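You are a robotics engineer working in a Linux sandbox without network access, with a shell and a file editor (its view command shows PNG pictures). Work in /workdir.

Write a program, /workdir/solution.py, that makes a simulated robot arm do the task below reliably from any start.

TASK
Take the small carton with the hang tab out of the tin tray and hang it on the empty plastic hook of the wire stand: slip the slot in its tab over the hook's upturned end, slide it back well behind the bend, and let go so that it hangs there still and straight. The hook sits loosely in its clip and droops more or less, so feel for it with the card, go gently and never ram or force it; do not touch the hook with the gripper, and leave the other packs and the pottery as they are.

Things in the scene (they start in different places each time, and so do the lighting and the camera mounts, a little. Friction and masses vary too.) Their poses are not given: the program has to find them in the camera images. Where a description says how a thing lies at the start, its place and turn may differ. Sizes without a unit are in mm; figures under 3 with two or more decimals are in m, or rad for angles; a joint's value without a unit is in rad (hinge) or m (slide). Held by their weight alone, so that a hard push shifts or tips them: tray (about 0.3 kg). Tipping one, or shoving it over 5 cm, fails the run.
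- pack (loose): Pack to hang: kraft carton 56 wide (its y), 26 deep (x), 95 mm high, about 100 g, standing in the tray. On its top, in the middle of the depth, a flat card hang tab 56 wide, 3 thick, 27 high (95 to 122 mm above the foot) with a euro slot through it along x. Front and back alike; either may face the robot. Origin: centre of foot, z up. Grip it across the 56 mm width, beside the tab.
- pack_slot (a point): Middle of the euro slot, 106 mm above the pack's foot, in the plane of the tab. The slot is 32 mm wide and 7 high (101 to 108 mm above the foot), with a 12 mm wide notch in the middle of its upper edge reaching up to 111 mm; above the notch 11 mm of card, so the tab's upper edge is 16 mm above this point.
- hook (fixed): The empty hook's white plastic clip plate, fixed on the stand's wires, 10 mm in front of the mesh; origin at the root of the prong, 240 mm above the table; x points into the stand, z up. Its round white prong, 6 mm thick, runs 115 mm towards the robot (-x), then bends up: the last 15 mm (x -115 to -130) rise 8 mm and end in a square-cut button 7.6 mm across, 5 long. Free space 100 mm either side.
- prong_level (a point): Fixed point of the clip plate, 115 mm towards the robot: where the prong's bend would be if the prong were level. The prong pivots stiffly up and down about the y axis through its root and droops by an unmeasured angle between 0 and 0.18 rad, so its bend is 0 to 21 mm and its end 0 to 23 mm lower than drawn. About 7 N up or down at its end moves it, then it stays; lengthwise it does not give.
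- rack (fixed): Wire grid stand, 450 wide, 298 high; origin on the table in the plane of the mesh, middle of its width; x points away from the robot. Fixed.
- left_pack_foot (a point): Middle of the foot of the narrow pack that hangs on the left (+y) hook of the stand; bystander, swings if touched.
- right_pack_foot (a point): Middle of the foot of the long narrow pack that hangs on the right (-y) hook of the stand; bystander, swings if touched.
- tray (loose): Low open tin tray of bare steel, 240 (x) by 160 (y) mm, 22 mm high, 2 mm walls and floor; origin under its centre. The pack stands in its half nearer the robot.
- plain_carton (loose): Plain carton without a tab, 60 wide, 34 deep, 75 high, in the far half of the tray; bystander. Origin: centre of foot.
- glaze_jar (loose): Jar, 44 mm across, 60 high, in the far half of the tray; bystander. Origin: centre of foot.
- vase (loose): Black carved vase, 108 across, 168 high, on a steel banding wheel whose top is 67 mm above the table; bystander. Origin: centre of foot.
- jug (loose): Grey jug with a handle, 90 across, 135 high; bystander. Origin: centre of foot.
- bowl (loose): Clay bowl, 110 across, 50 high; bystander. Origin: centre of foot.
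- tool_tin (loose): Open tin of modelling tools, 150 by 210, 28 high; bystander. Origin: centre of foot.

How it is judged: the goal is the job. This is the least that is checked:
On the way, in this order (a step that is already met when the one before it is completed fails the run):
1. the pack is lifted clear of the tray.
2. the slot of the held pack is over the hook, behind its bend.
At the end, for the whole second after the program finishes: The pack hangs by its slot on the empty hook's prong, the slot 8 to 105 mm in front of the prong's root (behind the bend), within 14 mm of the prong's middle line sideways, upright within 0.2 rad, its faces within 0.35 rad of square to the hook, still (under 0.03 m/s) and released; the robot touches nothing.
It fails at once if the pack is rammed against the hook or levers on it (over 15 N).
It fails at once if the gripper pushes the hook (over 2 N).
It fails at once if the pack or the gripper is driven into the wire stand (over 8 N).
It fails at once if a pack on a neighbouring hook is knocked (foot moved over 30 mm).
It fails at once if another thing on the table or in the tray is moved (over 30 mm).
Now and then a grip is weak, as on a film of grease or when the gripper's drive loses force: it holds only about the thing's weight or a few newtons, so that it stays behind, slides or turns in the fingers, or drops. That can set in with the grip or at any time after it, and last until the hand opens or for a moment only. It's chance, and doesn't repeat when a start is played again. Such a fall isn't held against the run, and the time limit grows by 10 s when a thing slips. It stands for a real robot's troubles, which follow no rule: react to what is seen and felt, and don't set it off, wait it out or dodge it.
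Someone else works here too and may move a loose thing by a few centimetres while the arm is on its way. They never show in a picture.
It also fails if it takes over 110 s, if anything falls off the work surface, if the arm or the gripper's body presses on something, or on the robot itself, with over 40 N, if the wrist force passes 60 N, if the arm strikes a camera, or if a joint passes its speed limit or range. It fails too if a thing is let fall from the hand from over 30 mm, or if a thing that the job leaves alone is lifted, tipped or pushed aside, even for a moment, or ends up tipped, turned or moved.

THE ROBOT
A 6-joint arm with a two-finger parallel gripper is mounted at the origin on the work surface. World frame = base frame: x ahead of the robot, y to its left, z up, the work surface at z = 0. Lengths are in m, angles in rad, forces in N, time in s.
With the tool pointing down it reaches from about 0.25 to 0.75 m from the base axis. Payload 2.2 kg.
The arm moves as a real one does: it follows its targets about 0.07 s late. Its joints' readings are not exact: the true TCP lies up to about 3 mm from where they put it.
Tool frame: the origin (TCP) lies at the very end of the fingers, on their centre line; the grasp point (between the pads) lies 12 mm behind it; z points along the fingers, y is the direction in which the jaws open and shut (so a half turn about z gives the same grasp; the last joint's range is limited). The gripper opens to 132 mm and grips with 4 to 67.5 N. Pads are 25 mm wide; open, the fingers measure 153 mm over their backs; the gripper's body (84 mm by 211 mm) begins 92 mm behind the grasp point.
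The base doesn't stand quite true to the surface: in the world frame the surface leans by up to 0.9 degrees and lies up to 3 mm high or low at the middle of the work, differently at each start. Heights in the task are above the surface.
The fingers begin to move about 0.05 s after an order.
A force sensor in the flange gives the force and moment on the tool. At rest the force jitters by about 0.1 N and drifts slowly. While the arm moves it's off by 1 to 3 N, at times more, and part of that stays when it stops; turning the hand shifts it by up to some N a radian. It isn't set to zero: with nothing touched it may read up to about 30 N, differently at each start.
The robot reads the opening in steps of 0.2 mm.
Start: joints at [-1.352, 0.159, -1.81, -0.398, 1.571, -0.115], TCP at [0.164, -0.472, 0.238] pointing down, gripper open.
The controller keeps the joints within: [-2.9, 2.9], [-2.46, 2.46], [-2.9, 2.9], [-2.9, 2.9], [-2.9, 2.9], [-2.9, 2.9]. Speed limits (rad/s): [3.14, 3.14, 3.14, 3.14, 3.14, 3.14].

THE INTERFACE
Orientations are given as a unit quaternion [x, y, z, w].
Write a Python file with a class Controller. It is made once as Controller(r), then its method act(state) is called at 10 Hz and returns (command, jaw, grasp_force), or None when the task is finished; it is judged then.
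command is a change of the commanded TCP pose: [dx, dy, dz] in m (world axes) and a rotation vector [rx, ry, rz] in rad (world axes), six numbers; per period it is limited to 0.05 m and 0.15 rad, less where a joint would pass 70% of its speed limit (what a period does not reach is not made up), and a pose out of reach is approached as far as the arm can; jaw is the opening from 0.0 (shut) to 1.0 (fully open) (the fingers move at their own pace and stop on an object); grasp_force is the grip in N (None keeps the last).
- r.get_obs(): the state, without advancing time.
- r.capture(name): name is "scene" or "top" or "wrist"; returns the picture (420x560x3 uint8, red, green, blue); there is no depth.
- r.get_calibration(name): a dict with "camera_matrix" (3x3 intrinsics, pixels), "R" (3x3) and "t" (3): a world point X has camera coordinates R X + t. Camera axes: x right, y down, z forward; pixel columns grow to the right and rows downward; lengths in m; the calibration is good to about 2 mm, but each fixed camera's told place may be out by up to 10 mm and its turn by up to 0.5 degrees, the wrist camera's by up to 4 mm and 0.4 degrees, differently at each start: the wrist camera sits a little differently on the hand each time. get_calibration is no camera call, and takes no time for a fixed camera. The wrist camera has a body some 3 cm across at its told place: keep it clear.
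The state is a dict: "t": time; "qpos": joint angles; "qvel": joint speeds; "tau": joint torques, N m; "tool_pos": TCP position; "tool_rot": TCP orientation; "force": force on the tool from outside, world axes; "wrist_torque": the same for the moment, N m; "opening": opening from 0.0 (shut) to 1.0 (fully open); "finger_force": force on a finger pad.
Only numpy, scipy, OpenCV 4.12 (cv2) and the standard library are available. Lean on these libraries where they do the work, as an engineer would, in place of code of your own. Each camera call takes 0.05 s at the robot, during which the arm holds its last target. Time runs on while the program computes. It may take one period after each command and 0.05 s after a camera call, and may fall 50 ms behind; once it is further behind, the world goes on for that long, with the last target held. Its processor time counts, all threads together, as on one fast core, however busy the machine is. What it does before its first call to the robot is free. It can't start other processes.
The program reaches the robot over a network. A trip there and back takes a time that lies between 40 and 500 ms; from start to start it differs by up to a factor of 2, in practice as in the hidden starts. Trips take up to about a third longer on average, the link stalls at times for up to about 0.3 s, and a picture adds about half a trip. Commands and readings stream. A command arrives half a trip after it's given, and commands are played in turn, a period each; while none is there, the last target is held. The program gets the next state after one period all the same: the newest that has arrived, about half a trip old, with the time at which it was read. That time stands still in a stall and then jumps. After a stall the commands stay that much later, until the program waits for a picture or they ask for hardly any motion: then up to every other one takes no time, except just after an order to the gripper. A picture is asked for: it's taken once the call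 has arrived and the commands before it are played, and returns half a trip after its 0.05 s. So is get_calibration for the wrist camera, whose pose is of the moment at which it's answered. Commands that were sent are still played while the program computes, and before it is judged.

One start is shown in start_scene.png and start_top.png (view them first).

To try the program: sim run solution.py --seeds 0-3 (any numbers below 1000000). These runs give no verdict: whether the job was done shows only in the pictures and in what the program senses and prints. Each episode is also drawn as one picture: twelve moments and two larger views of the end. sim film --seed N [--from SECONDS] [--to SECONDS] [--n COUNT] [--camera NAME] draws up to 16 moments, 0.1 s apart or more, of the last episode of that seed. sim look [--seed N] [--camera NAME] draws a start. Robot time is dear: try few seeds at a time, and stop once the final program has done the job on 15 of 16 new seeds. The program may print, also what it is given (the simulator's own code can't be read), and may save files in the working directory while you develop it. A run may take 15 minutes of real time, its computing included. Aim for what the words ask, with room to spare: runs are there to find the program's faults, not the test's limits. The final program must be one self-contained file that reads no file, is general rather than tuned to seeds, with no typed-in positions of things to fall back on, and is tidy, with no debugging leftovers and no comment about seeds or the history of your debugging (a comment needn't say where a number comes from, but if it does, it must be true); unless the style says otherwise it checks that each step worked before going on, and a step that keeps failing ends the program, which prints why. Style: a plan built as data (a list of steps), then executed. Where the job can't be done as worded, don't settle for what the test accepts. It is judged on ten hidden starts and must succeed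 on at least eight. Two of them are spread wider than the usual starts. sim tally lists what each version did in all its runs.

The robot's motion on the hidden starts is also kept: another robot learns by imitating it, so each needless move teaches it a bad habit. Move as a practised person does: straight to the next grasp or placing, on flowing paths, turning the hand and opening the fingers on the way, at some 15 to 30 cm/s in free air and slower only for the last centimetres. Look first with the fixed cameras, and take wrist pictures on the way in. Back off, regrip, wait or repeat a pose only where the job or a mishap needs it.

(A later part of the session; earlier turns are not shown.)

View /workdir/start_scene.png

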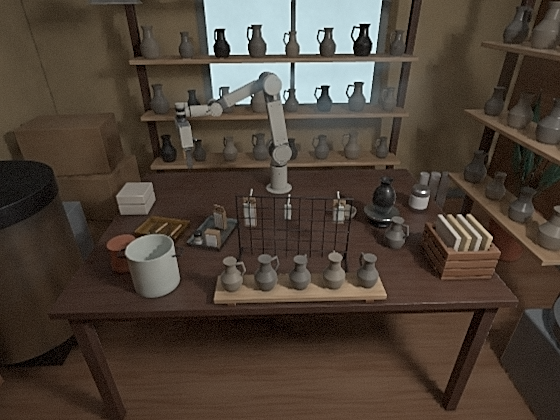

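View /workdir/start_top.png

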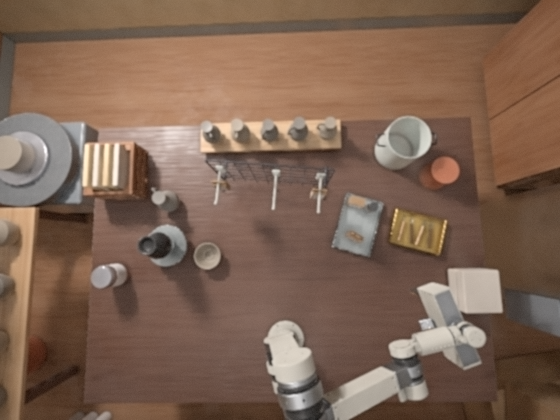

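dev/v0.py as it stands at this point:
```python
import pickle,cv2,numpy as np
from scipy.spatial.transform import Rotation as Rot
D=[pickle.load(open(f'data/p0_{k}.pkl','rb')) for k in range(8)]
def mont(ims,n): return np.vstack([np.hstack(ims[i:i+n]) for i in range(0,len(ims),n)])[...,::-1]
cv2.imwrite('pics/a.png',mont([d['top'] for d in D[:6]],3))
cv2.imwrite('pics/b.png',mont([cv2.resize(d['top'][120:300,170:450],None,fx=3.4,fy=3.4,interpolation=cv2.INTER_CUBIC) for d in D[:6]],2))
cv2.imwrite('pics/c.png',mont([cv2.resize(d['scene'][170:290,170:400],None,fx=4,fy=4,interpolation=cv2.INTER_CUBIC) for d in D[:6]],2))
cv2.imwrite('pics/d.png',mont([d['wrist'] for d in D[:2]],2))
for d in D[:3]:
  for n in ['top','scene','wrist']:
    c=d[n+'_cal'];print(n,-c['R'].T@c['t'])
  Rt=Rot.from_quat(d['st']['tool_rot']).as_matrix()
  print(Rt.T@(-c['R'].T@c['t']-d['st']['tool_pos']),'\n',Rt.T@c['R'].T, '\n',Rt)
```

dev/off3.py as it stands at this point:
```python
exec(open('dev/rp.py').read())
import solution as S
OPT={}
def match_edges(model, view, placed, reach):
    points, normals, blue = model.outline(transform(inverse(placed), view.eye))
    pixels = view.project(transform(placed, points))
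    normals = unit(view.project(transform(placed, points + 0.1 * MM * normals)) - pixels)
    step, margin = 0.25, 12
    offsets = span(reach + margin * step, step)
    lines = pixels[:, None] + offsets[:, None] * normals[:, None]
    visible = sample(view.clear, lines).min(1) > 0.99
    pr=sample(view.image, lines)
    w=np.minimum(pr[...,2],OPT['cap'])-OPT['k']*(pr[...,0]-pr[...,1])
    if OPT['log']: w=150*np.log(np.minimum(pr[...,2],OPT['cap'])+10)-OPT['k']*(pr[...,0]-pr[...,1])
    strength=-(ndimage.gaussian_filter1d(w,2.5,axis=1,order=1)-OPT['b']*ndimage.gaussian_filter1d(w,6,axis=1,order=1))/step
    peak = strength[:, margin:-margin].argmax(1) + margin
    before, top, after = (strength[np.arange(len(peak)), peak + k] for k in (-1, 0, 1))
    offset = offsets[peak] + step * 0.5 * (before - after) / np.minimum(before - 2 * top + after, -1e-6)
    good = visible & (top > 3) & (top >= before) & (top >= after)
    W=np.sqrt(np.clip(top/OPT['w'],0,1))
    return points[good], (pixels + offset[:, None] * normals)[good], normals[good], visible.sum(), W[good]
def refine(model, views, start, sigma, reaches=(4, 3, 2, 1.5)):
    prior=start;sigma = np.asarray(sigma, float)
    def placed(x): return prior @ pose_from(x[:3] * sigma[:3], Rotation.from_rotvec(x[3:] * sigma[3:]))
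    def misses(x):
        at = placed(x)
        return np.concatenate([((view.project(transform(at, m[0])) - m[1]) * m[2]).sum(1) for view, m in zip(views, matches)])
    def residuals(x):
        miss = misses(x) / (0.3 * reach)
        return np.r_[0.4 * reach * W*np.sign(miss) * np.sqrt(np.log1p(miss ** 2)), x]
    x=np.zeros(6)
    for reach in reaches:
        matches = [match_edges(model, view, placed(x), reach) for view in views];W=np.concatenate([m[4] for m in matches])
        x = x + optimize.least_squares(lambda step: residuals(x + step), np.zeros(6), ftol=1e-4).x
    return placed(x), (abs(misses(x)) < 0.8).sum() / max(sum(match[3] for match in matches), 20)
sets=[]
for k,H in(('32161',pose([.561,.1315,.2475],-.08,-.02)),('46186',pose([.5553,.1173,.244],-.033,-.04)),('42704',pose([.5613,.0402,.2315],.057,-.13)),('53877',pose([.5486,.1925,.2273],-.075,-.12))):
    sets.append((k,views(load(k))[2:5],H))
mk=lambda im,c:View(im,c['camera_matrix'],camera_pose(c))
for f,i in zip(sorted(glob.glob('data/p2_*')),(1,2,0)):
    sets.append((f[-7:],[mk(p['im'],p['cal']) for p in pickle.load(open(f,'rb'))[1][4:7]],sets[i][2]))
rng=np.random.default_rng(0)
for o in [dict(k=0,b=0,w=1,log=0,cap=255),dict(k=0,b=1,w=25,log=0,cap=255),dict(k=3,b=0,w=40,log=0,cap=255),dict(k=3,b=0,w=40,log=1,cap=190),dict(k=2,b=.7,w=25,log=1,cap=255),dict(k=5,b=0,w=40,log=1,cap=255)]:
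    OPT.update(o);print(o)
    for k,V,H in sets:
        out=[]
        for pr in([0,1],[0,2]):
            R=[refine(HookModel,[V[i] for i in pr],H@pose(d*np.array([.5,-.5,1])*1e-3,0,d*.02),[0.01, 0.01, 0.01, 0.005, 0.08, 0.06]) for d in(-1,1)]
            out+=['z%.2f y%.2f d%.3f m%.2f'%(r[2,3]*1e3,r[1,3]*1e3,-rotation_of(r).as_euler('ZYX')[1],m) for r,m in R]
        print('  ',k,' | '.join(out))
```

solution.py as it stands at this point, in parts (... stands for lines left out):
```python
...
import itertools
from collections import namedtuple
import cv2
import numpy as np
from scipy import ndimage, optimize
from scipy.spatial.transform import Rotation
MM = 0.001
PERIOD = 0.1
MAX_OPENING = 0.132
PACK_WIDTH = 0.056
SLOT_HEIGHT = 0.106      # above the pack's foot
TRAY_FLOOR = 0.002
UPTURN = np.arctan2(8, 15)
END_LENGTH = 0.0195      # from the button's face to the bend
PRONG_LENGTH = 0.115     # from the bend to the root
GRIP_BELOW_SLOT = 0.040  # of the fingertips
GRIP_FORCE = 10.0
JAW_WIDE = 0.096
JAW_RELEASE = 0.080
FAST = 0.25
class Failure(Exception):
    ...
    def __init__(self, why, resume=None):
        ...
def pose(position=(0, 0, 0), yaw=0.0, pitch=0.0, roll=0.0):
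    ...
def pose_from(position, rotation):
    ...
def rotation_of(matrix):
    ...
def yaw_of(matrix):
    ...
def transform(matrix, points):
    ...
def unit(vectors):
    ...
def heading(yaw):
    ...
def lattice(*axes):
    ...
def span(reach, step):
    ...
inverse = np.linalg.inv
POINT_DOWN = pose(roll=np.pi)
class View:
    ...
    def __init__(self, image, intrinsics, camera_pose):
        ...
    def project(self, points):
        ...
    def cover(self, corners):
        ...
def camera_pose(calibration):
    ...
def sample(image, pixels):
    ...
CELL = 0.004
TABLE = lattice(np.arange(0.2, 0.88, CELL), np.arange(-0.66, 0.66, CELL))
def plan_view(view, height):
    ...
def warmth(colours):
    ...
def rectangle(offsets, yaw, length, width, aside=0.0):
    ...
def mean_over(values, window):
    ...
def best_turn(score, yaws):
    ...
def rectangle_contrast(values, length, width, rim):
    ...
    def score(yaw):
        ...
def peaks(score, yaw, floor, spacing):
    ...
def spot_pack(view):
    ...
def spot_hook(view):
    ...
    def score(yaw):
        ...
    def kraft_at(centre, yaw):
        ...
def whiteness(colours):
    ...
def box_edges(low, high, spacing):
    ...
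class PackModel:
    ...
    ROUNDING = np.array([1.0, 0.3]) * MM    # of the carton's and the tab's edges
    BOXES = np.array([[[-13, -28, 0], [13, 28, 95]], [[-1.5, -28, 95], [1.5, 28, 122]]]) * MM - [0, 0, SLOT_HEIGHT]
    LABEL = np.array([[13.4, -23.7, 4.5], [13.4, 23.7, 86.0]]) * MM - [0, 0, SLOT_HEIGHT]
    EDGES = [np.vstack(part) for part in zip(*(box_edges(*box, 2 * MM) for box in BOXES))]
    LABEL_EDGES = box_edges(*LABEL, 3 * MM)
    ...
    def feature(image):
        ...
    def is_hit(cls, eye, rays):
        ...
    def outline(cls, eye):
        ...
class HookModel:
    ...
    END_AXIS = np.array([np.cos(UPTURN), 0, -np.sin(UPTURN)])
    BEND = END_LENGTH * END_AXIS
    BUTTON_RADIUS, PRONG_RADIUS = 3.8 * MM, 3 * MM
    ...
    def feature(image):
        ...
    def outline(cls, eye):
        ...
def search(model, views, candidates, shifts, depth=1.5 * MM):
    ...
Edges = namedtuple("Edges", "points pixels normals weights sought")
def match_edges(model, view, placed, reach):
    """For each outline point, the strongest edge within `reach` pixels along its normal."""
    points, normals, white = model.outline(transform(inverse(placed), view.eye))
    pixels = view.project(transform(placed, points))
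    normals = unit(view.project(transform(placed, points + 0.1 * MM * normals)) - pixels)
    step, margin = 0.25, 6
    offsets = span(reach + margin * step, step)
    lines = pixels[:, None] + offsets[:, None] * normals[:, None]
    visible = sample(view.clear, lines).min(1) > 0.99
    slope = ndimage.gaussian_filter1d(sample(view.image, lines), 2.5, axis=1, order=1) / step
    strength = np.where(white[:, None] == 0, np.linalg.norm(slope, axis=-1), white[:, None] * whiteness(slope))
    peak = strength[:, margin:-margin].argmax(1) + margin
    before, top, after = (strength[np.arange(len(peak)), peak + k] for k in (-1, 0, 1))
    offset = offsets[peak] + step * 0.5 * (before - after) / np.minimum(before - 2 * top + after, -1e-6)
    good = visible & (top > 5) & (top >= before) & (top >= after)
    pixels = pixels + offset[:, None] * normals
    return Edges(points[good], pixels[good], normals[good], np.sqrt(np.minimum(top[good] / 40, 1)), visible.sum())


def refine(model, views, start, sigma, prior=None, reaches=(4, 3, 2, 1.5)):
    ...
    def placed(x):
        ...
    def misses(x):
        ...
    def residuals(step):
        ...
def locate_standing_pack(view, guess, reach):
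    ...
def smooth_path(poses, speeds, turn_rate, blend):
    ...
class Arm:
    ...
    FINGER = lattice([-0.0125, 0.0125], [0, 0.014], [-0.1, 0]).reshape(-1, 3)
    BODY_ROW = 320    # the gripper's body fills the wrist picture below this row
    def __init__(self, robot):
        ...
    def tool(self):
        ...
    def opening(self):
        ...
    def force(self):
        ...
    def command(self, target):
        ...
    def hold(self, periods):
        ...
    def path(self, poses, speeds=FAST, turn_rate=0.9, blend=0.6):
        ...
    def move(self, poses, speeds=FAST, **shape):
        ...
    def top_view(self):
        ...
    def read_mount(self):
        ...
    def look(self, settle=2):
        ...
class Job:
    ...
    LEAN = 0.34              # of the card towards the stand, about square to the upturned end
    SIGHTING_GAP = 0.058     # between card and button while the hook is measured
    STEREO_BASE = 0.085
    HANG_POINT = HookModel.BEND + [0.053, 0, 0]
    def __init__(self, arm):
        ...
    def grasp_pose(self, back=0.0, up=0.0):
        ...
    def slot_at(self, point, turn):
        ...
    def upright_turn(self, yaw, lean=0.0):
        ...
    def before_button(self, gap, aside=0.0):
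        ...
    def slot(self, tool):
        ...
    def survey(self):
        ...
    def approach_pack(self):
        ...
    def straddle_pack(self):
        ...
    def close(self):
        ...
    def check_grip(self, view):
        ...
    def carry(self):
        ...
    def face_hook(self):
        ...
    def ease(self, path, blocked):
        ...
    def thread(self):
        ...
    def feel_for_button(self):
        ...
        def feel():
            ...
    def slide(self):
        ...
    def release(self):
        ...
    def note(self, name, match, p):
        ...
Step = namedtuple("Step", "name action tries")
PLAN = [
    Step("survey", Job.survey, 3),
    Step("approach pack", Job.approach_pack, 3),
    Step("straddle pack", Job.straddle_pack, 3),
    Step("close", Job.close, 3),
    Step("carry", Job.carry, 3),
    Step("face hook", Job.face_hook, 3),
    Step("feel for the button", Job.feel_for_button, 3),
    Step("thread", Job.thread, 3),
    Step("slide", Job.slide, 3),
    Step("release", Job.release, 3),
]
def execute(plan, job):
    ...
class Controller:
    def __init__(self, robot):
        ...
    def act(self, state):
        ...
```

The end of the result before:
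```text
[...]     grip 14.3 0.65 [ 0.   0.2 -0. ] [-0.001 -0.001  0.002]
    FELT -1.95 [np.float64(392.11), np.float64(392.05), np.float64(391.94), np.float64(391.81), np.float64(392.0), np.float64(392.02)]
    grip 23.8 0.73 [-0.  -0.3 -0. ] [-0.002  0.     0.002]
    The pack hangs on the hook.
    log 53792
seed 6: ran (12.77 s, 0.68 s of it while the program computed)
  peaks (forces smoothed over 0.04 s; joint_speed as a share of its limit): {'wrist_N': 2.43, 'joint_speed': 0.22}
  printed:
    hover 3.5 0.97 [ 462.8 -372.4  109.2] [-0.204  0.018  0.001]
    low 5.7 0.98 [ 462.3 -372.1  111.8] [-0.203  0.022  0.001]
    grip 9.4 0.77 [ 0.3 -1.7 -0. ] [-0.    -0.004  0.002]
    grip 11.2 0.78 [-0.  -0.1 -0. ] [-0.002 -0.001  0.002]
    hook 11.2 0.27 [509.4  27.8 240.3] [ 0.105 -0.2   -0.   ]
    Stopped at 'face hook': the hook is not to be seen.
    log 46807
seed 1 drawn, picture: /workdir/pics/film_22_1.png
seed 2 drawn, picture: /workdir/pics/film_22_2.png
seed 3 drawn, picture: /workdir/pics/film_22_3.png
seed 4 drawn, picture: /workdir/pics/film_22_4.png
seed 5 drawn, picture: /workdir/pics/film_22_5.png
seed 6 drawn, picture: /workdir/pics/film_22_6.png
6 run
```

```bash
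cd /workdir; python3 - <<'E'
exec(open('dev/rp.py').read())
rows=[]
for k in('46807','42704','53877'):
    L=load(k);V=views(L);H=L['states'][-1][3] if k=='46807' else V[3].after[0]
    rows.append(np.hstack([draw(v,[(HookModel,H,(255,0,0))],(20,0,400,260)) for v in V[2:4]]))
cv2.imwrite('pics/a.png',np.vstack(rows)[...,::-1])
trace(load('53792'),['thread','slide'])
E
```

View /workdir/pics/a.png

View /workdir/pics/film_22_5.png

```text
thread 16.84 cmd [-8.2   0.13  0.48] meas [-5.12 -0.68  7.45] F [0. 0. 0.] 10.0 55.9
thread 16.95 cmd [-7.4   0.13 -0.3 ] meas [-5.97 -0.98  4.39] F [ 0.02 -0.37 -0.3 ] 10.0 55.9
thread 17.05 cmd [-6.05  0.13 -1.1 ] meas [-7.52 -1.37  1.94] F [ 0.09 -0.66 -0.74] 10.0 55.9
thread 17.15 cmd [-4.83  0.13 -1.12] meas [-8.07 -1.47  1.56] F [ 0.19 -0.74 -0.27] 10.0 55.9
thread 17.26 cmd [-3.78  0.13 -1.04] meas [-8.06 -1.46  1.8 ] F [ 0.15 -0.16 -0.27] 10.0 55.9
thread 17.35 cmd [-3.12  0.13 -0.99] meas [-7.85 -1.43  1.74] F [ 0.01 -0.18 -0.57] 10.0 55.9
thread 17.45 cmd [-2.62  0.13 -0.95] meas [-7.41 -1.35  2.02] F [-0.05 -0.31 -0.65] 10.0 55.9
thread 17.56 cmd [-2.13  0.12 -0.91] meas [-7.17 -1.3   2.14] F [-0.25 -0.34  0.11] 10.0 55.9
thread 17.63 cmd [-1.67  0.23 -0.97] meas [-6.66 -1.31  0.76] F [-0.34 -0.33 -0.45] 10.0 55.9
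thread 17.75 cmd [-1.18  0.33 -0.86] meas [-5.1  -1.2  -1.09] F [ 0.73 -0.22 -1.41] 10.0 55.9
thread 17.85 cmd [-0.69  0.42 -0.8 ] meas [-3.68 -0.96 -0.52] F [-0.12 -0.74 -0.94] 10.0 55.9
thread 17.96 cmd [-0.2   0.5  -0.78] meas [-2.68 -0.78 -0.05] F [ 0.11 -0.41 -1.08] 10.0 55.9
thread 18.05 cmd [ 0.3   0.57 -0.77] meas [-2.02 -0.68  0.1 ] F [ 0.3  -0.2  -0.24] 10.0 55.9
thread 18.15 cmd [ 0.79  0.62 -0.76] meas [-1.38 -0.57  0.2 ] F [-0.3  -0.81 -0.7 ] 10.0 55.9
thread 18.25 cmd [ 1.29  0.66 -0.78] meas [-0.71 -0.37  0.47] F [-0.07 -0.72 -0.88] 10.0 55.9
thread 18.35 cmd [ 1.78  0.69 -0.78] meas [-0.37 -0.32  0.41] F [-0.21 -0.2  -0.31] 10.0 55.9
thread 18.46 cmd [ 2.28  0.72 -0.77] meas [ 0.   -0.27  0.25] F [ 0.01 -0.27 -0.47] 10.0 55.9
thread 18.55 cmd [ 2.77  0.74 -0.75] meas [ 0.38 -0.18  0.21] F [ 0.25 -0.66 -0.59] 10.0 55.9
thread 18.65 cmd [ 3.34  0.7  -0.71] meas [0.7  0.34 0.12] F [-0.37 -0.51 -0.41] 10.0 55.9
thread 18.75 cmd [ 4.28  0.65 -0.64] meas [1.12 0.52 0.07] F [-0.12 -0.51 -0.69] 10.0 55.9
thread 18.86 cmd [ 5.45  0.59 -0.54] meas [1.63 0.59 0.05] F [-0.3  -0.41 -0.51] 10.0 55.9
thread 18.94 cmd [ 6.63  0.52 -0.44] meas [2.02 0.65 0.05] F [ 0.03 -0.37 -0.31] 10.0 55.9
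thread 19.06 cmd [ 7.74  0.45 -0.34] meas [2.6  0.74 0.07] F [-0.57 -0.24 -0.47] 10.0 55.9
thread 19.14 cmd [ 8.31  0.37 -0.28] meas [3.14 0.82 0.1 ] F [-0.44 -0.42 -0.43] 10.0 55.9
thread 19.26 cmd [ 8.37  0.27 -0.26] meas [4.29 0.99 0.21] F [-0.35 -0.62 -0.33] 10.0 55.9
slide 19.36 cmd [ 8.39  0.27 -0.26] meas [5.44 1.17 0.27] F [-0.05 -0.01 -0.45] 10.0 55.9
slide 19.46 cmd [ 8.69  0.26 -0.24] meas [6.55 1.34 0.31] F [ 0.29 -0.6  -0.39] 10.0 55.9
slide 19.55 cmd [ 9.48  0.26 -0.17] meas [7.34 1.45 0.34] F [ 0.32 -0.81 -0.13] 10.0 55.9
slide 19.66 cmd [10.55  0.25 -0.08] meas [7.66 1.5  0.33] F [ 0.24 -0.51  0.01] 10.0 55.9
slide 19.75 cmd [11.66  0.24  0.01] meas [7.66 1.5  0.34] F [ 0.27 -0.69  0.2 ] 10.0 55.9
slide 19.86 cmd [12.77  0.22  0.1 ] meas [7.68 1.35 0.33] F [-0.12 -0.7  -0.12] 10.0 55.9
slide 19.95 cmd [13.87  0.21  0.19] meas [7.81 1.19 0.4 ] F [-0.01 -1.06 -0.87] 10.0 55.9
slide 20.06 cmd [14.98  0.11  0.17] meas [10.16  0.98  2.2 ] F [-0.43 -0.35 -0.61] 10.0 55.9
slide 20.16 cmd [16.09  0.08  0.24] meas [11.58  0.28  1.04] F [-0.36 -0.36 -0.64] 10.0 55.9
slide 20.25 cmd [17.2   0.08  0.43] meas [12.61 -0.1  -0.37] F [-0.28 -0.33 -0.46] 10.0 55.9
slide 20.36 cmd [18.31  0.07  0.54] meas [14.12 -0.23 -0.76] F [-1.2  -0.69  1.23] 10.0 55.9
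slide 20.46 cmd [19.53  0.1   0.89] meas [14.91 -0.43 -0.44] F [-0.53 -0.32 -0.24] 10.0 55.9
slide 20.55 cmd [21.07  0.16  1.74] meas [15.57 -0.62 -0.16] F [-0.38 -0.31 -0.53] 10.0 55.9
slide 20.63 cmd [22.88  0.24  3.  ] meas [16.34 -0.74  0.29] F [-0.41 -0.4  -0.78] 10.0 55.9
slide 20.75 cmd [24.76  0.32  4.28] meas [17.57 -0.88  1.  ] F [-0.41 -0.91 -0.79] 10.0 55.9
slide 20.85 cmd [26.64  0.42  5.54] meas [18.68 -1.    1.37] F [-0.57 -0.52 -0.42] 10.0 55.9
slide 20.96 cmd [28.53  0.52  6.78] meas [20.17 -1.11  2.07] F [-0.98 -0.72 -0.22] 10.0 55.9
slide 21.06 cmd [30.41  0.63  8.02] meas [21.87 -1.13  3.21] F [-0.6  -0.66 -0.65] 10.0 55.9
slide 21.15 cmd [32.31  0.73  9.24] meas [23.6  -1.13  4.48] F [-0.51 -1.08 -0.26] 10.0 55.9
slide 21.25 cmd [34.21  0.83 10.45] meas [25.5  -1.13  5.79] F [-0.51 -0.38  0.12] 10.0 55.9
slide 21.36 cmd [36.11  0.93 11.65] meas [27.56 -1.15  7.13] F [-0.28  0.34 -0.29] 10.0 55.9
slide 21.46 cmd [38.01  1.03 12.86] meas [29.47 -1.16  8.38] F [-0.44 -0.23 -1.  ] 10.0 55.9
slide 21.55 cmd [39.91  1.13 14.06] meas [31.23 -1.17  9.51] F [-1.21 -0.59 -1.19] 10.0 55.9
slide 21.66 cmd [41.81  1.23 15.25] meas [33.31 -1.18 10.84] F [-1.03 -0.93 -1.23] 10.0 55.9
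slide 21.76 cmd [43.71  1.33 16.45] meas [35.2  -1.02 12.04] F [-1.05 -0.6  -1.12] 10.0 55.9
slide 21.86 cmd [45.61  1.36 17.64] meas [36.93 -0.27 13.17] F [-0.84 -0.37 -1.12] 10.0 55.9
slide 21.94 cmd [47.51  1.34 18.82] meas [38.42  0.2  14.14] F [-0.86 -0.61 -1.24] 10.0 55.9
slide 22.06 cmd [49.42  1.28 20.  ] meas [40.55  0.61 15.55] F [-1.23 -0.61 -1.53] 10.0 55.9
slide 22.16 cmd [51.34  1.19 21.16] meas [42.39  0.81 16.82] F [-1.03  0.07 -1.67] 10.0 55.9
slide 22.25 cmd [53.26  1.1  22.31] meas [44.09  0.91 18.03] F [-1.32  0.04 -1.19] 10.0 55.9
slide 22.35 cmd [55.19  1.01 23.44] meas [45.93  0.91 19.38] F [-1.54 -0.07 -1.15] 10.0 55.9
slide 22.46 cmd [57.13  0.92 24.56] meas [47.92  0.88 20.86] F [-1.55 -0.49 -1.47] 10.0 55.9
slide 22.55 cmd [59.09  0.84 25.65] meas [49.58  0.86 22.13] F [-1.85 -0.96 -2.12] 10.0 55.9
slide 22.64 cmd [61.05  0.76 26.73] meas [51.22  0.83 23.44] F [-1.96 -0.25 -1.7 ] 10.0 55.9
slide 22.76 cmd [62.97  0.68 27.77] meas [53.3   0.8  25.18] F [-1.39 -0.47 -1.51] 10.0 55.9
slide 22.85 cmd [64.41  0.6  28.52] meas [54.91  0.78 26.6 ] F [-1.97 -0.27 -2.21] 10.0 55.9
slide 22.96 cmd [64.98  0.52 28.75] meas [56.79  0.75 28.3 ] F [-2.01  0.17 -2.53] 10.0 55.9
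slide 23.06 cmd [65.09  0.45 28.69] meas [58.88  0.72 29.19] F [-1.29 -0.31 -2.44] 10.0 55.9
slide 23.16 cmd [65.09  0.46 28.67] meas [61.13  0.69 29.23] F [-2.51 -0.38 -2.79] 10.0 55.9
slide 23.24 cmd [65.09  0.46 28.67] meas [62.74  0.67 29.38] F [-2.47 -0.37 -2.19] 10.0 55.9
```

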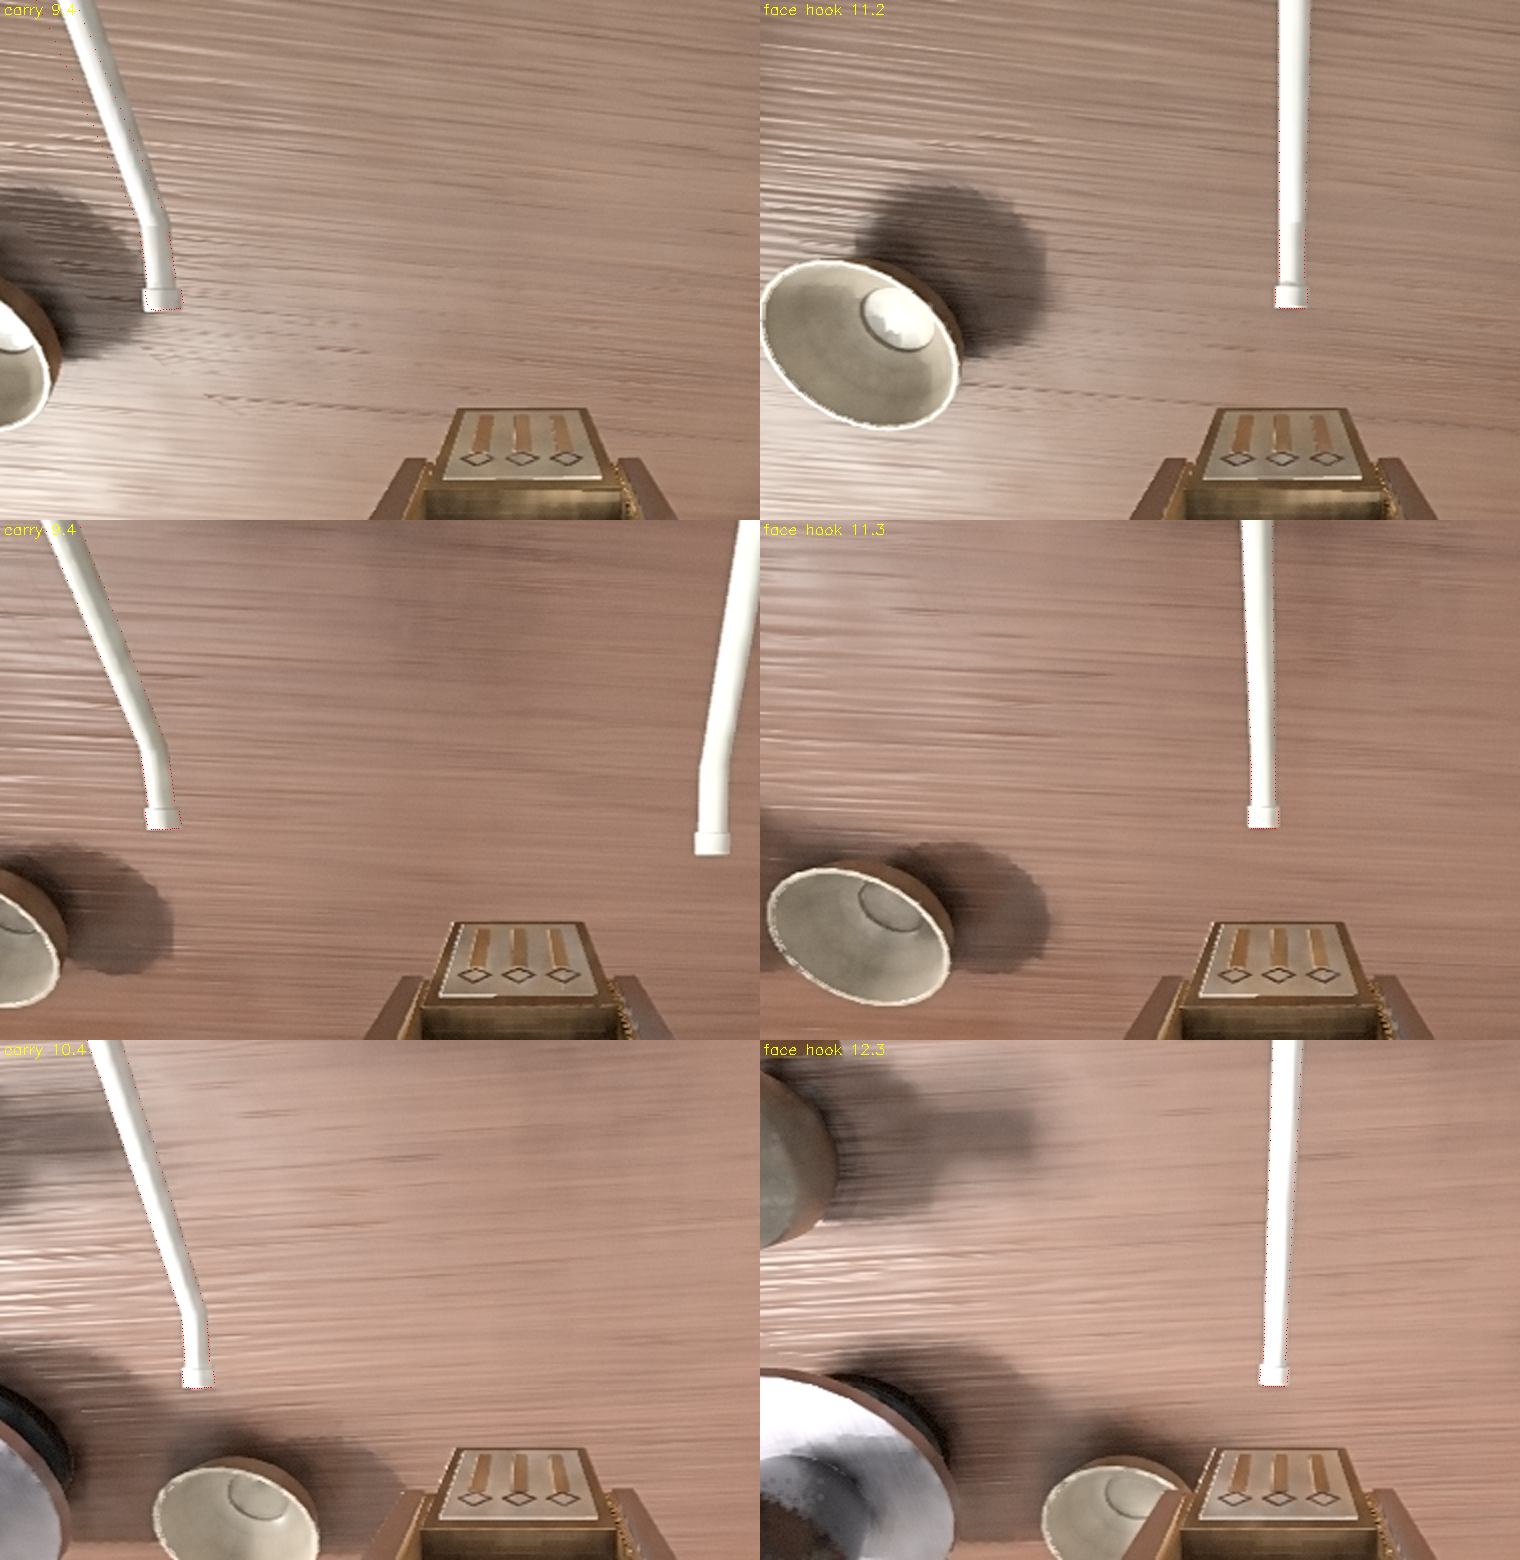

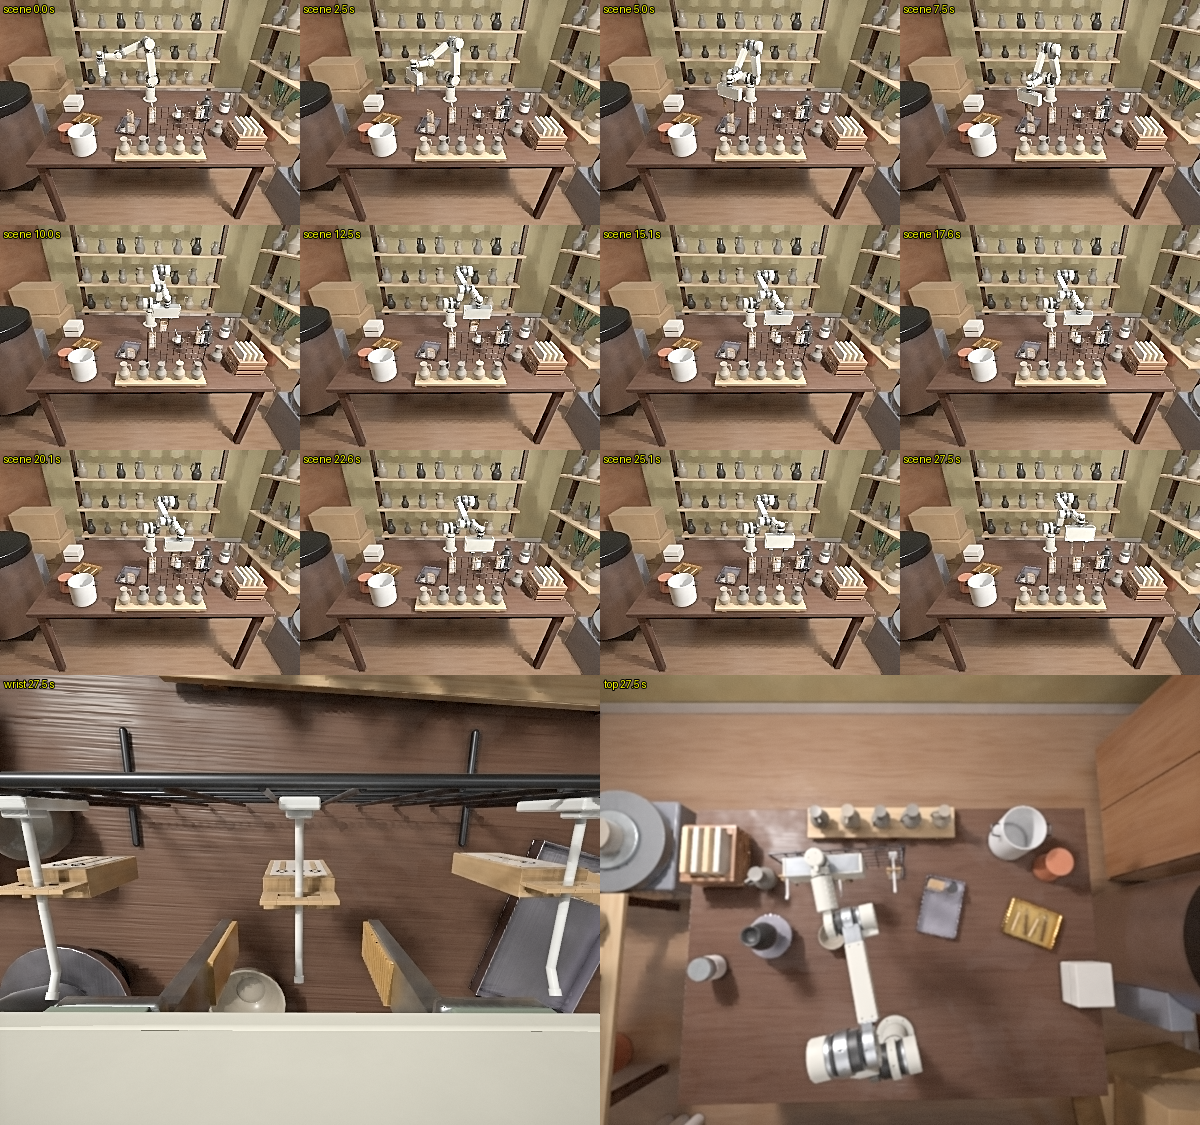

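```bash
cd /workdir; cat > dev/off4.py <<'E'
exec(open('dev/rp.py').read())
for f in sorted(glob.glob('data/r_*')):
    L=load(f[7:12]);V=views(L);A,B=V[2:4];H=B.before[1];print(f)
    t=time.time()
    found,s=search(HookModel,[B],[H@pose(yaw=y) for y in span(.08,.04)],lattice(span(0.036, 1.5 * MM), span(0.036, 1.5 * MM), [0.0]));sh('s1',s,found)
    found,m=refine(HookModel,[B],found,[.005,.005,1e-5,1e-4,1e-4,.05]);sh('r1',m,found)
    f2,s=search(HookModel,[A,B],[found @ pose(pitch=pitch) for pitch in span(0.12, 0.02)],span(0.03, .7*MM)[:, None] * unit(found[:3, 3] - B.eye),1*MM);sh('s2',s,f2)
    r,m=refine(HookModel,[A,B],f2,[0.01, 0.01, 0.01, 0.005, 0.08, 0.06]);sh('r %.2f'%(time.time()-t),m,r)
E
python3 dev/off4.py
```

```text
data/r_32161.pkl
  s1 0.75 [555.1 132.1 235. ] ['-0.093', '-0.090', '0.004']
  r1 0.94 [555.7 131.7 235.1] ['-0.084', '-0.090', '0.003']
  s2 0.7 [561.1 131.7 247.2] ['-0.084', '-0.030', '0.003']
  r 0.07 0.89 [560.8 131.7 247.7] ['-0.087', '0.011', '0.002']
data/r_42704.pkl
  s1 0.75 [562.1  39.4 235. ] ['0.052', '-0.090', '-0.000']
  r1 0.98 [562.7  40.2 235.1] ['0.059', '-0.090', '-0.001']
  s2 0.71 [561.4  40.3 232.5] ['0.059', '-0.150', '-0.001']
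  r 0.07 0.66 [561.1  40.3 231.7] ['0.057', '-0.130', '-0.001']
data/r_46186.pkl
  s1 0.85 [549.6 117.6 235. ] ['-0.052', '-0.090', '0.000']
  r1 0.77 [550.2 117.4 235.1] ['-0.033', '-0.090', '-0.002']
  s2 0.76 [555.4 117.5 244.2] ['-0.033', '-0.070', '-0.002']
  r 0.07 0.76 [555.5 117.3 244.3] ['-0.034', '-0.042', '-0.001']
data/r_46807.pkl
  s1 0.75 [506.4  27.4 235. ] ['0.105', '-0.090', '0.000']
  r1 0.93 [506.8  27.5 235. ] ['0.103', '-0.090', '0.000']
  s2 0.63 [510.5  28.  243.4] ['0.103', '-0.070', '0.000']
  r 0.06 0.44 [509.6  27.8 241.6] ['0.103', '-0.082', '-0.000']
data/r_53792.pkl
  s1 0.65 [543.1 181.9 235. ] ['0.012', '-0.090', '0.004']
  r1 1.0 [542.6 180.7 235. ] ['0.048', '-0.090', '0.000']
  s2 0.7 [538.8 180.5 225.2] ['0.047', '-0.210', '0.000']
  r 0.06 1.0 [539.3 180.5 225.5] ['0.047', '-0.166', '0.001']
data/r_53877.pkl
  s1 0.8 [553.1 194.6 235. ] ['-0.133', '-0.090', '0.007']
  r1 0.91 [552.4 192.8 234.9] ['-0.095', '-0.090', '0.004']
  s2 0.82 [548.9 193.1 228.1] ['-0.095', '-0.150', '0.004']
  r 0.06 0.62 [548.1 193.2 226.6] ['-0.095', '-0.143', '0.004']
```

```bash
cd /workdir; python3 - <<'E'
exec(open('dev/rp.py').read())
L=load('46807');V=views(L);A,B=V[2:4]
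for y in (20,50,80,125):
    r=A.image[y-1:y+2].mean(0);c=int(np.argmax(np.convolve(whiteness(r)[30:130],np.ones(9),'same')))+30
    print(y,c,r[c-12:c+14,2].astype(int),'\n     ',(r[:,0]-r[:,1])[c-12:c+14].astype(int))
H=pose([.5096,.0278,.2416],.103,-.082)
ims=[draw(A,[(HookModel,H,(255,0,0))],(40,0,140,170),6),draw(B,[(HookModel,H,(255,0,0))],(240,0,340,170),6)]
for v,x in((A,40),(B,240)):
    w=-(v.image[...,0]-v.image[...,1])/(v.image[...,0]+v.image[...,1])*2000+255
    ims.append(cv2.resize(np.dstack([w.clip(0,255).astype(np.uint8)]*3)[0:170,x:x+100],None,fx=6,fy=6,interpolation=cv2.INTER_CUBIC))
cv2.imwrite('pics/a.png',np.hstack(ims[:3])[...,::-1])
E
```

View /workdir/pics/a.png

```text
20 61 [118 117 117 116 116 114 127 196 251 255 254 252 245 234 225 214 194 177 161 153 147 139 132 123 125 137] 
      [28 27 27 26 25 22 18 12  1  0  0  0  0  1  1  1  2  2  3  4  4  6  9 12 15 19]
50 71 [138 135 133 131 128 126 122 134 208 255 255 255 254 249 237 228 208 183 164 155 151 148 143 138 132 124] 
      [26 26 26 26 25 24 21 17 11  0  0  0  0  0  1  1  2  3  3  4  6  7 10 12 15 19]
80 82 [150 151 151 149 148 147 143 148 198 249 255 255 255 247 234 225 205 171 158 153 152 146 138 126 120 130] 
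      [24 24 24 24 23 22 20 17 12  3  0  0  0  0  1  2  2  3  4  5  6  8 10 13 17 20]
125 96 [ 99 114 124 129 129 122 117 171 247 255 247 237 225 213 197 175 164 157 152 148 142 137 142 156 157 161] 
      [18 19 19 18 18 17 14 11  1  0  1  1  2  2  3  4  5  6  8 10 13 16 17 19 21 21]
```

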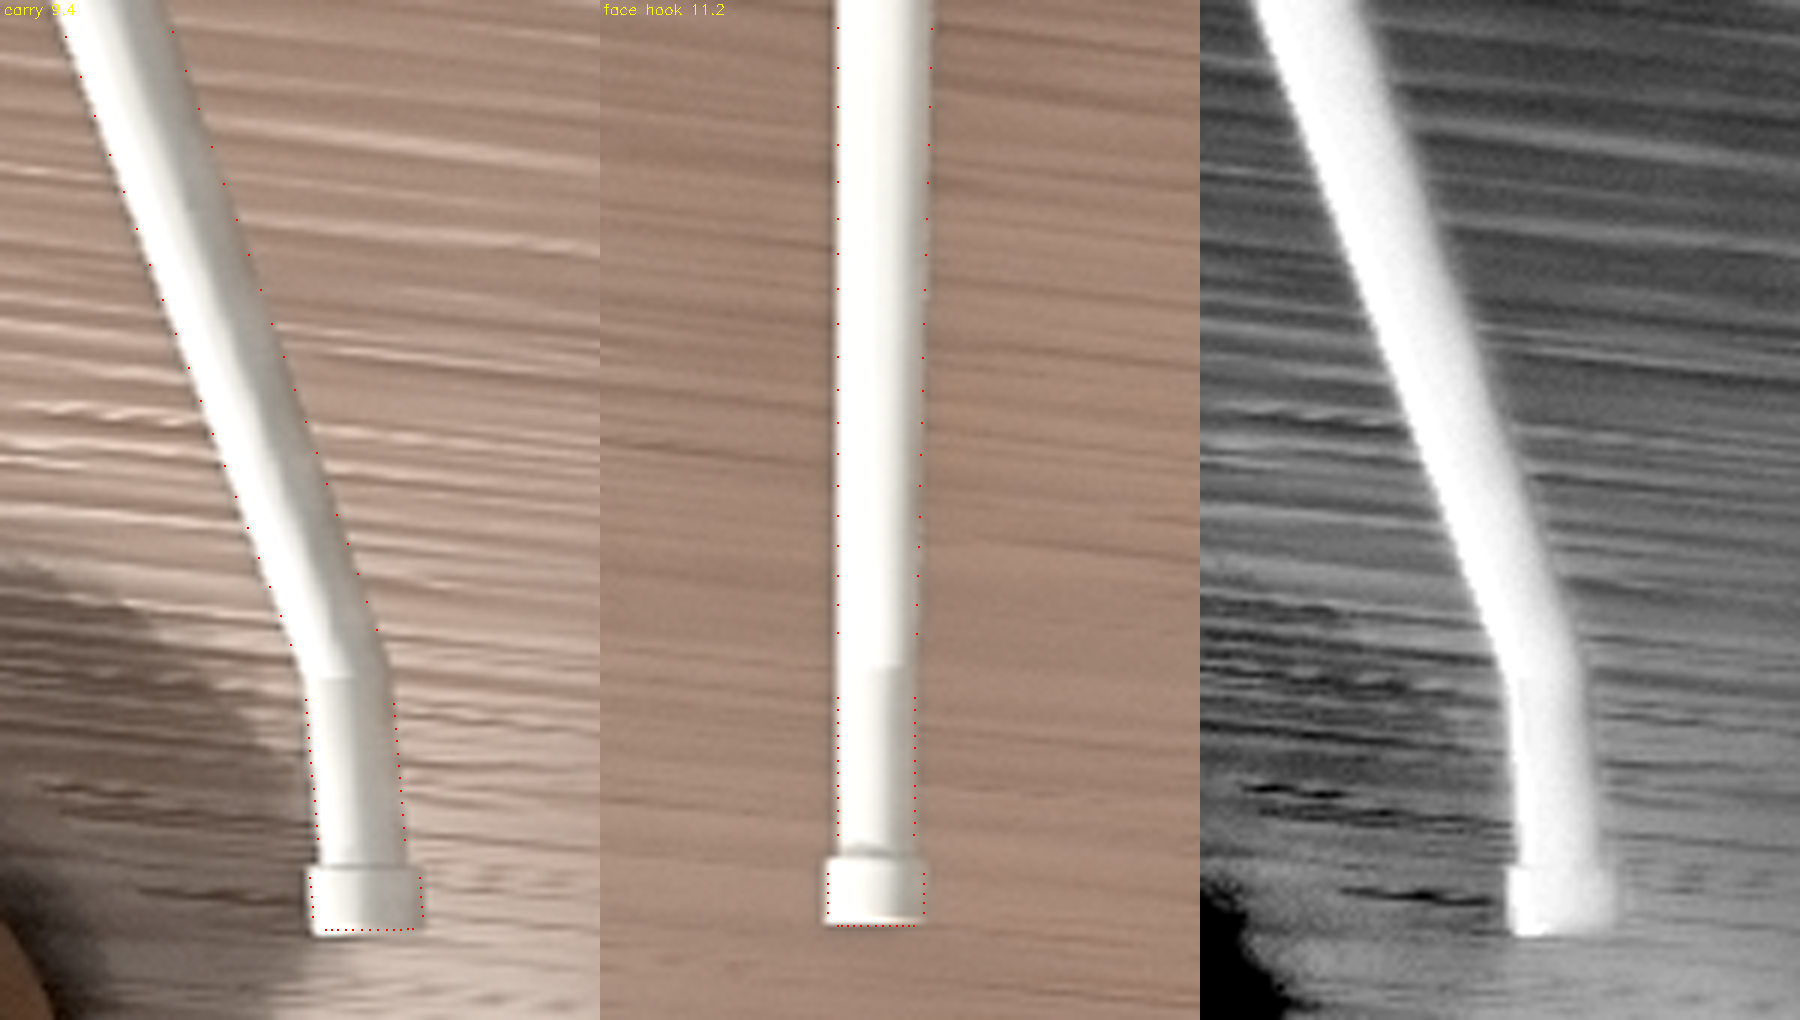

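```bash
cd /workdir; python3 - <<'E'
s=open('solution.py').read()
s=s.replace('''    slope = ndimage.gaussian_filter1d(sample(view.image, lines), 2.5, axis=1, order=1) / step
    strength = np.where(white[:, None] == 0, np.linalg.norm(slope, axis=-1), white[:, None] * whiteness(slope))
''','''    colours = sample(view.image, lines)
    slope = ndimage.gaussian_filter1d(np.dstack([colours, whiteness(colours)]), 2.5, axis=1, order=1) / step
    strength = np.where(white[:, None] == 0, np.linalg.norm(slope[..., :3], axis=-1), white[:, None] * slope[..., 3])
''')
open('solution.py','w').write(s)
E
cat > dev/off4.py <<'E'
exec(open('dev/rp.py').read())
import solution as S
def mkw(a,k,cap=255): return lambda c:a*np.log(np.minimum(c[...,2],cap)+20)-k*(c[...,0]-c[...,1])/(c[...,0]+c[...,1]+20)
D=[views(load(f[7:12]))[2:4] for f in sorted(glob.glob('data/r_*'))]
for name,w in [('lin',S.whiteness),('150 1000',mkw(150,1000)),('100 1500',mkw(100,1500)),('50 1500',mkw(50,1500)),('0 2000',mkw(0,2000)),('150 1500 c190',mkw(150,1500,190))]:
  S.whiteness=w;print(name)
  for A,B in D:
    H=B.before[1]
    found,s=search(HookModel,[B],[H@pose(yaw=y) for y in span(.08,.04)],lattice(span(0.036, 1.5 * MM), span(0.036, 1.5 * MM), [0.0]))
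    found,m=refine(HookModel,[B],found,[.005,.005,1e-5,1e-4,1e-4,.05])
    f2,s=search(HookModel,[A,B],[found @ pose(pitch=pitch) for pitch in span(0.12, 0.02)],span(0.03, .7*MM)[:, None] * unit(found[:3, 3] - B.eye),1*MM)
    R=[refine(HookModel,[A,B],f2@pose(pitch=d),[0.01, 0.01, 0.01, 0.005, 0.08, 0.06]) for d in(0,-.03,.03)]
    print('   ',' | '.join('z%.2f y%.2f d%.3f m%.2f'%(r[2,3]*1e3,r[1,3]*1e3,-rotation_of(r).as_euler('ZYX')[1],m) for r,m in [(f2,s)]+R))
E
python3 dev/off4.py
```

```text
lin
    z247.20 y131.67 d0.030 m0.70 | z247.71 y131.67 d-0.011 m0.89 | z247.70 y131.67 d-0.011 m0.89 | z247.72 y131.67 d-0.011 m0.89
    z232.53 y40.26 d0.150 m0.71 | z231.68 y40.28 d0.130 m0.66 | z231.67 y40.28 d0.130 m0.66 | z231.69 y40.28 d0.130 m0.66
    z244.16 y117.52 d0.070 m0.76 | z244.26 y117.34 d0.042 m0.76 | z243.28 y117.34 d0.143 m0.52 | z244.26 y117.34 d0.042 m0.76
    z243.36 y27.98 d0.070 m0.63 | z241.57 y27.79 d0.082 m0.44 | z241.57 y27.79 d0.082 m0.44 | z241.59 y27.79 d0.081 m0.44
    z225.18 y180.47 d0.210 m0.70 | z225.55 y180.52 d0.166 m1.00 | z225.53 y180.53 d0.167 m1.00 | z225.55 y180.52 d0.166 m1.00
    z228.10 y193.11 d0.150 m0.82 | z226.56 y193.23 d0.143 m0.62 | z225.90 y193.22 d0.230 m0.48 | z226.56 y193.22 d0.143 m0.62
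150 1000
    z246.55 y131.97 d0.050 m0.70 | z247.89 y131.69 d-0.011 m0.91 | z247.87 y131.69 d-0.011 m0.92 | z247.89 y131.69 d-0.012 m0.92
    z233.16 y40.31 d0.130 m0.71 | z231.84 y40.33 d0.129 m0.73 | z231.82 y40.33 d0.130 m0.73 | z231.86 y40.32 d0.129 m0.74
    z242.34 y117.70 d0.090 m0.76 | z244.42 y117.34 d0.040 m0.76 | z244.41 y117.34 d0.040 m0.75 | z244.46 y117.31 d0.039 m0.76
    z243.36 y28.08 d0.070 m0.62 | z241.75 y27.85 d0.080 m0.46 | z241.74 y27.85 d0.081 m0.46 | z241.75 y27.85 d0.080 m0.46
    z225.30 y180.50 d0.210 m0.70 | z225.75 y180.51 d0.165 m0.99 | z225.72 y180.51 d0.166 m0.99 | z225.77 y180.51 d0.165 m0.99
    z228.10 y193.16 d0.150 m0.80 | z226.64 y193.26 d0.144 m0.65 | z225.89 y193.27 d0.225 m0.47 | z226.65 y193.26 d0.143 m0.65
100 1500
    z246.54 y132.08 d0.050 m0.70 | z248.00 y131.69 d-0.013 m0.82 | z247.98 y131.69 d-0.013 m0.84 | z248.02 y131.69 d-0.014 m0.84
    z231.89 y40.32 d0.150 m0.74 | z231.83 y40.32 d0.131 m0.75 | z231.81 y40.33 d0.132 m0.75 | z231.85 y40.31 d0.130 m0.75
    z241.73 y117.76 d0.110 m0.78 | z244.43 y117.32 d0.040 m0.79 | z244.41 y117.33 d0.041 m0.77 | z244.51 y117.28 d0.038 m0.78
    z243.36 y28.07 d0.070 m0.65 | z241.79 y27.84 d0.080 m0.52 | z241.78 y27.84 d0.080 m0.52 | z241.80 y27.84 d0.079 m0.53
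    z225.30 y180.50 d0.210 m0.70 | z225.85 y180.48 d0.164 m0.95 | z225.82 y180.49 d0.165 m0.95 | z225.87 y180.47 d0.163 m0.95
    z228.10 y193.16 d0.150 m0.83 | z226.68 y193.23 d0.144 m0.71 | z226.67 y193.23 d0.144 m0.70 | z226.68 y193.23 d0.144 m0.71
50 1500
    z245.90 y132.15 d0.050 m0.70 | z248.08 y131.69 d-0.013 m0.81 | z248.07 y131.70 d-0.012 m0.81 | z248.10 y131.69 d-0.013 m0.81
    z231.89 y40.31 d0.150 m0.74 | z231.80 y40.32 d0.132 m0.76 | z231.79 y40.33 d0.132 m0.76 | z231.82 y40.31 d0.131 m0.76
    z242.33 y117.77 d0.090 m0.78 | z244.48 y117.29 d0.039 m0.81 | z244.45 y117.31 d0.040 m0.81 | z244.57 y117.24 d0.036 m0.80
    z243.36 y28.09 d0.050 m0.63 | z241.83 y27.85 d0.079 m0.53 | z241.82 y27.85 d0.079 m0.53 | z241.84 y27.85 d0.079 m0.54
    z225.30 y180.50 d0.210 m0.70 | z225.96 y180.44 d0.163 m0.92 | z225.93 y180.45 d0.164 m0.93 | z226.00 y180.43 d0.162 m0.92
    z227.47 y193.17 d0.150 m0.82 | z226.66 y193.23 d0.144 m0.75 | z226.64 y193.24 d0.144 m0.75 | z226.66 y193.23 d0.144 m0.75
0 2000
    z246.52 y132.23 d0.030 m0.70 | z248.39 y131.66 d-0.016 m0.74 | z248.35 y131.67 d-0.015 m0.74 | z248.42 y131.64 d-0.017 m0.74
    z231.89 y40.30 d0.150 m0.75 | z231.80 y40.31 d0.134 m0.83 | z231.78 y40.32 d0.134 m0.83 | z231.82 y40.30 d0.133 m0.82
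    z241.87 y117.76 d0.090 m0.81 | z244.61 y117.20 d0.035 m0.82 | z244.49 y117.26 d0.039 m0.82 | z244.62 y117.19 d0.034 m0.82
    z242.71 y28.04 d0.090 m0.65 | z241.98 y27.85 d0.077 m0.64 | z241.97 y27.85 d0.077 m0.65 | z241.99 y27.84 d0.076 m0.61
    z225.30 y180.50 d0.210 m0.70 | z226.22 y180.34 d0.160 m0.71 | z226.19 y180.34 d0.161 m0.71 | z226.24 y180.33 d0.159 m0.70
    z226.23 y193.21 d0.170 m0.84 | z226.70 y193.20 d0.144 m0.85 | z226.69 y193.20 d0.145 m0.85 | z226.71 y193.19 d0.144 m0.85
150 1500 c190
    z246.54 y132.08 d0.050 m0.70 | z247.98 y131.70 d-0.013 m0.82 | z247.96 y131.71 d-0.013 m0.84 | z248.00 y131.70 d-0.014 m0.82
    z231.89 y40.37 d0.150 m0.74 | z231.94 y40.38 d0.134 m0.72 | z231.90 y40.39 d0.135 m0.73 | z231.97 y40.36 d0.133 m0.74
    z241.26 y117.85 d0.110 m0.78 | z244.62 y117.28 d0.039 m0.77 | z244.52 y117.33 d0.043 m0.77 | z244.71 y117.23 d0.035 m0.76
    z243.35 y28.18 d0.050 m0.66 | z241.93 y27.91 d0.079 m0.55 | z241.92 y27.91 d0.079 m0.55 | z241.94 y27.91 d0.078 m0.55
    z225.30 y180.51 d0.210 m0.70 | z225.96 y180.49 d0.163 m0.94 | z225.93 y180.51 d0.164 m0.94 | z225.99 y180.49 d0.162 m0.94
    z228.09 y193.22 d0.150 m0.83 | z226.78 y193.29 d0.144 m0.75 | z226.77 y193.30 d0.144 m0.76 | z226.80 y193.29 d0.144 m0.76
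```

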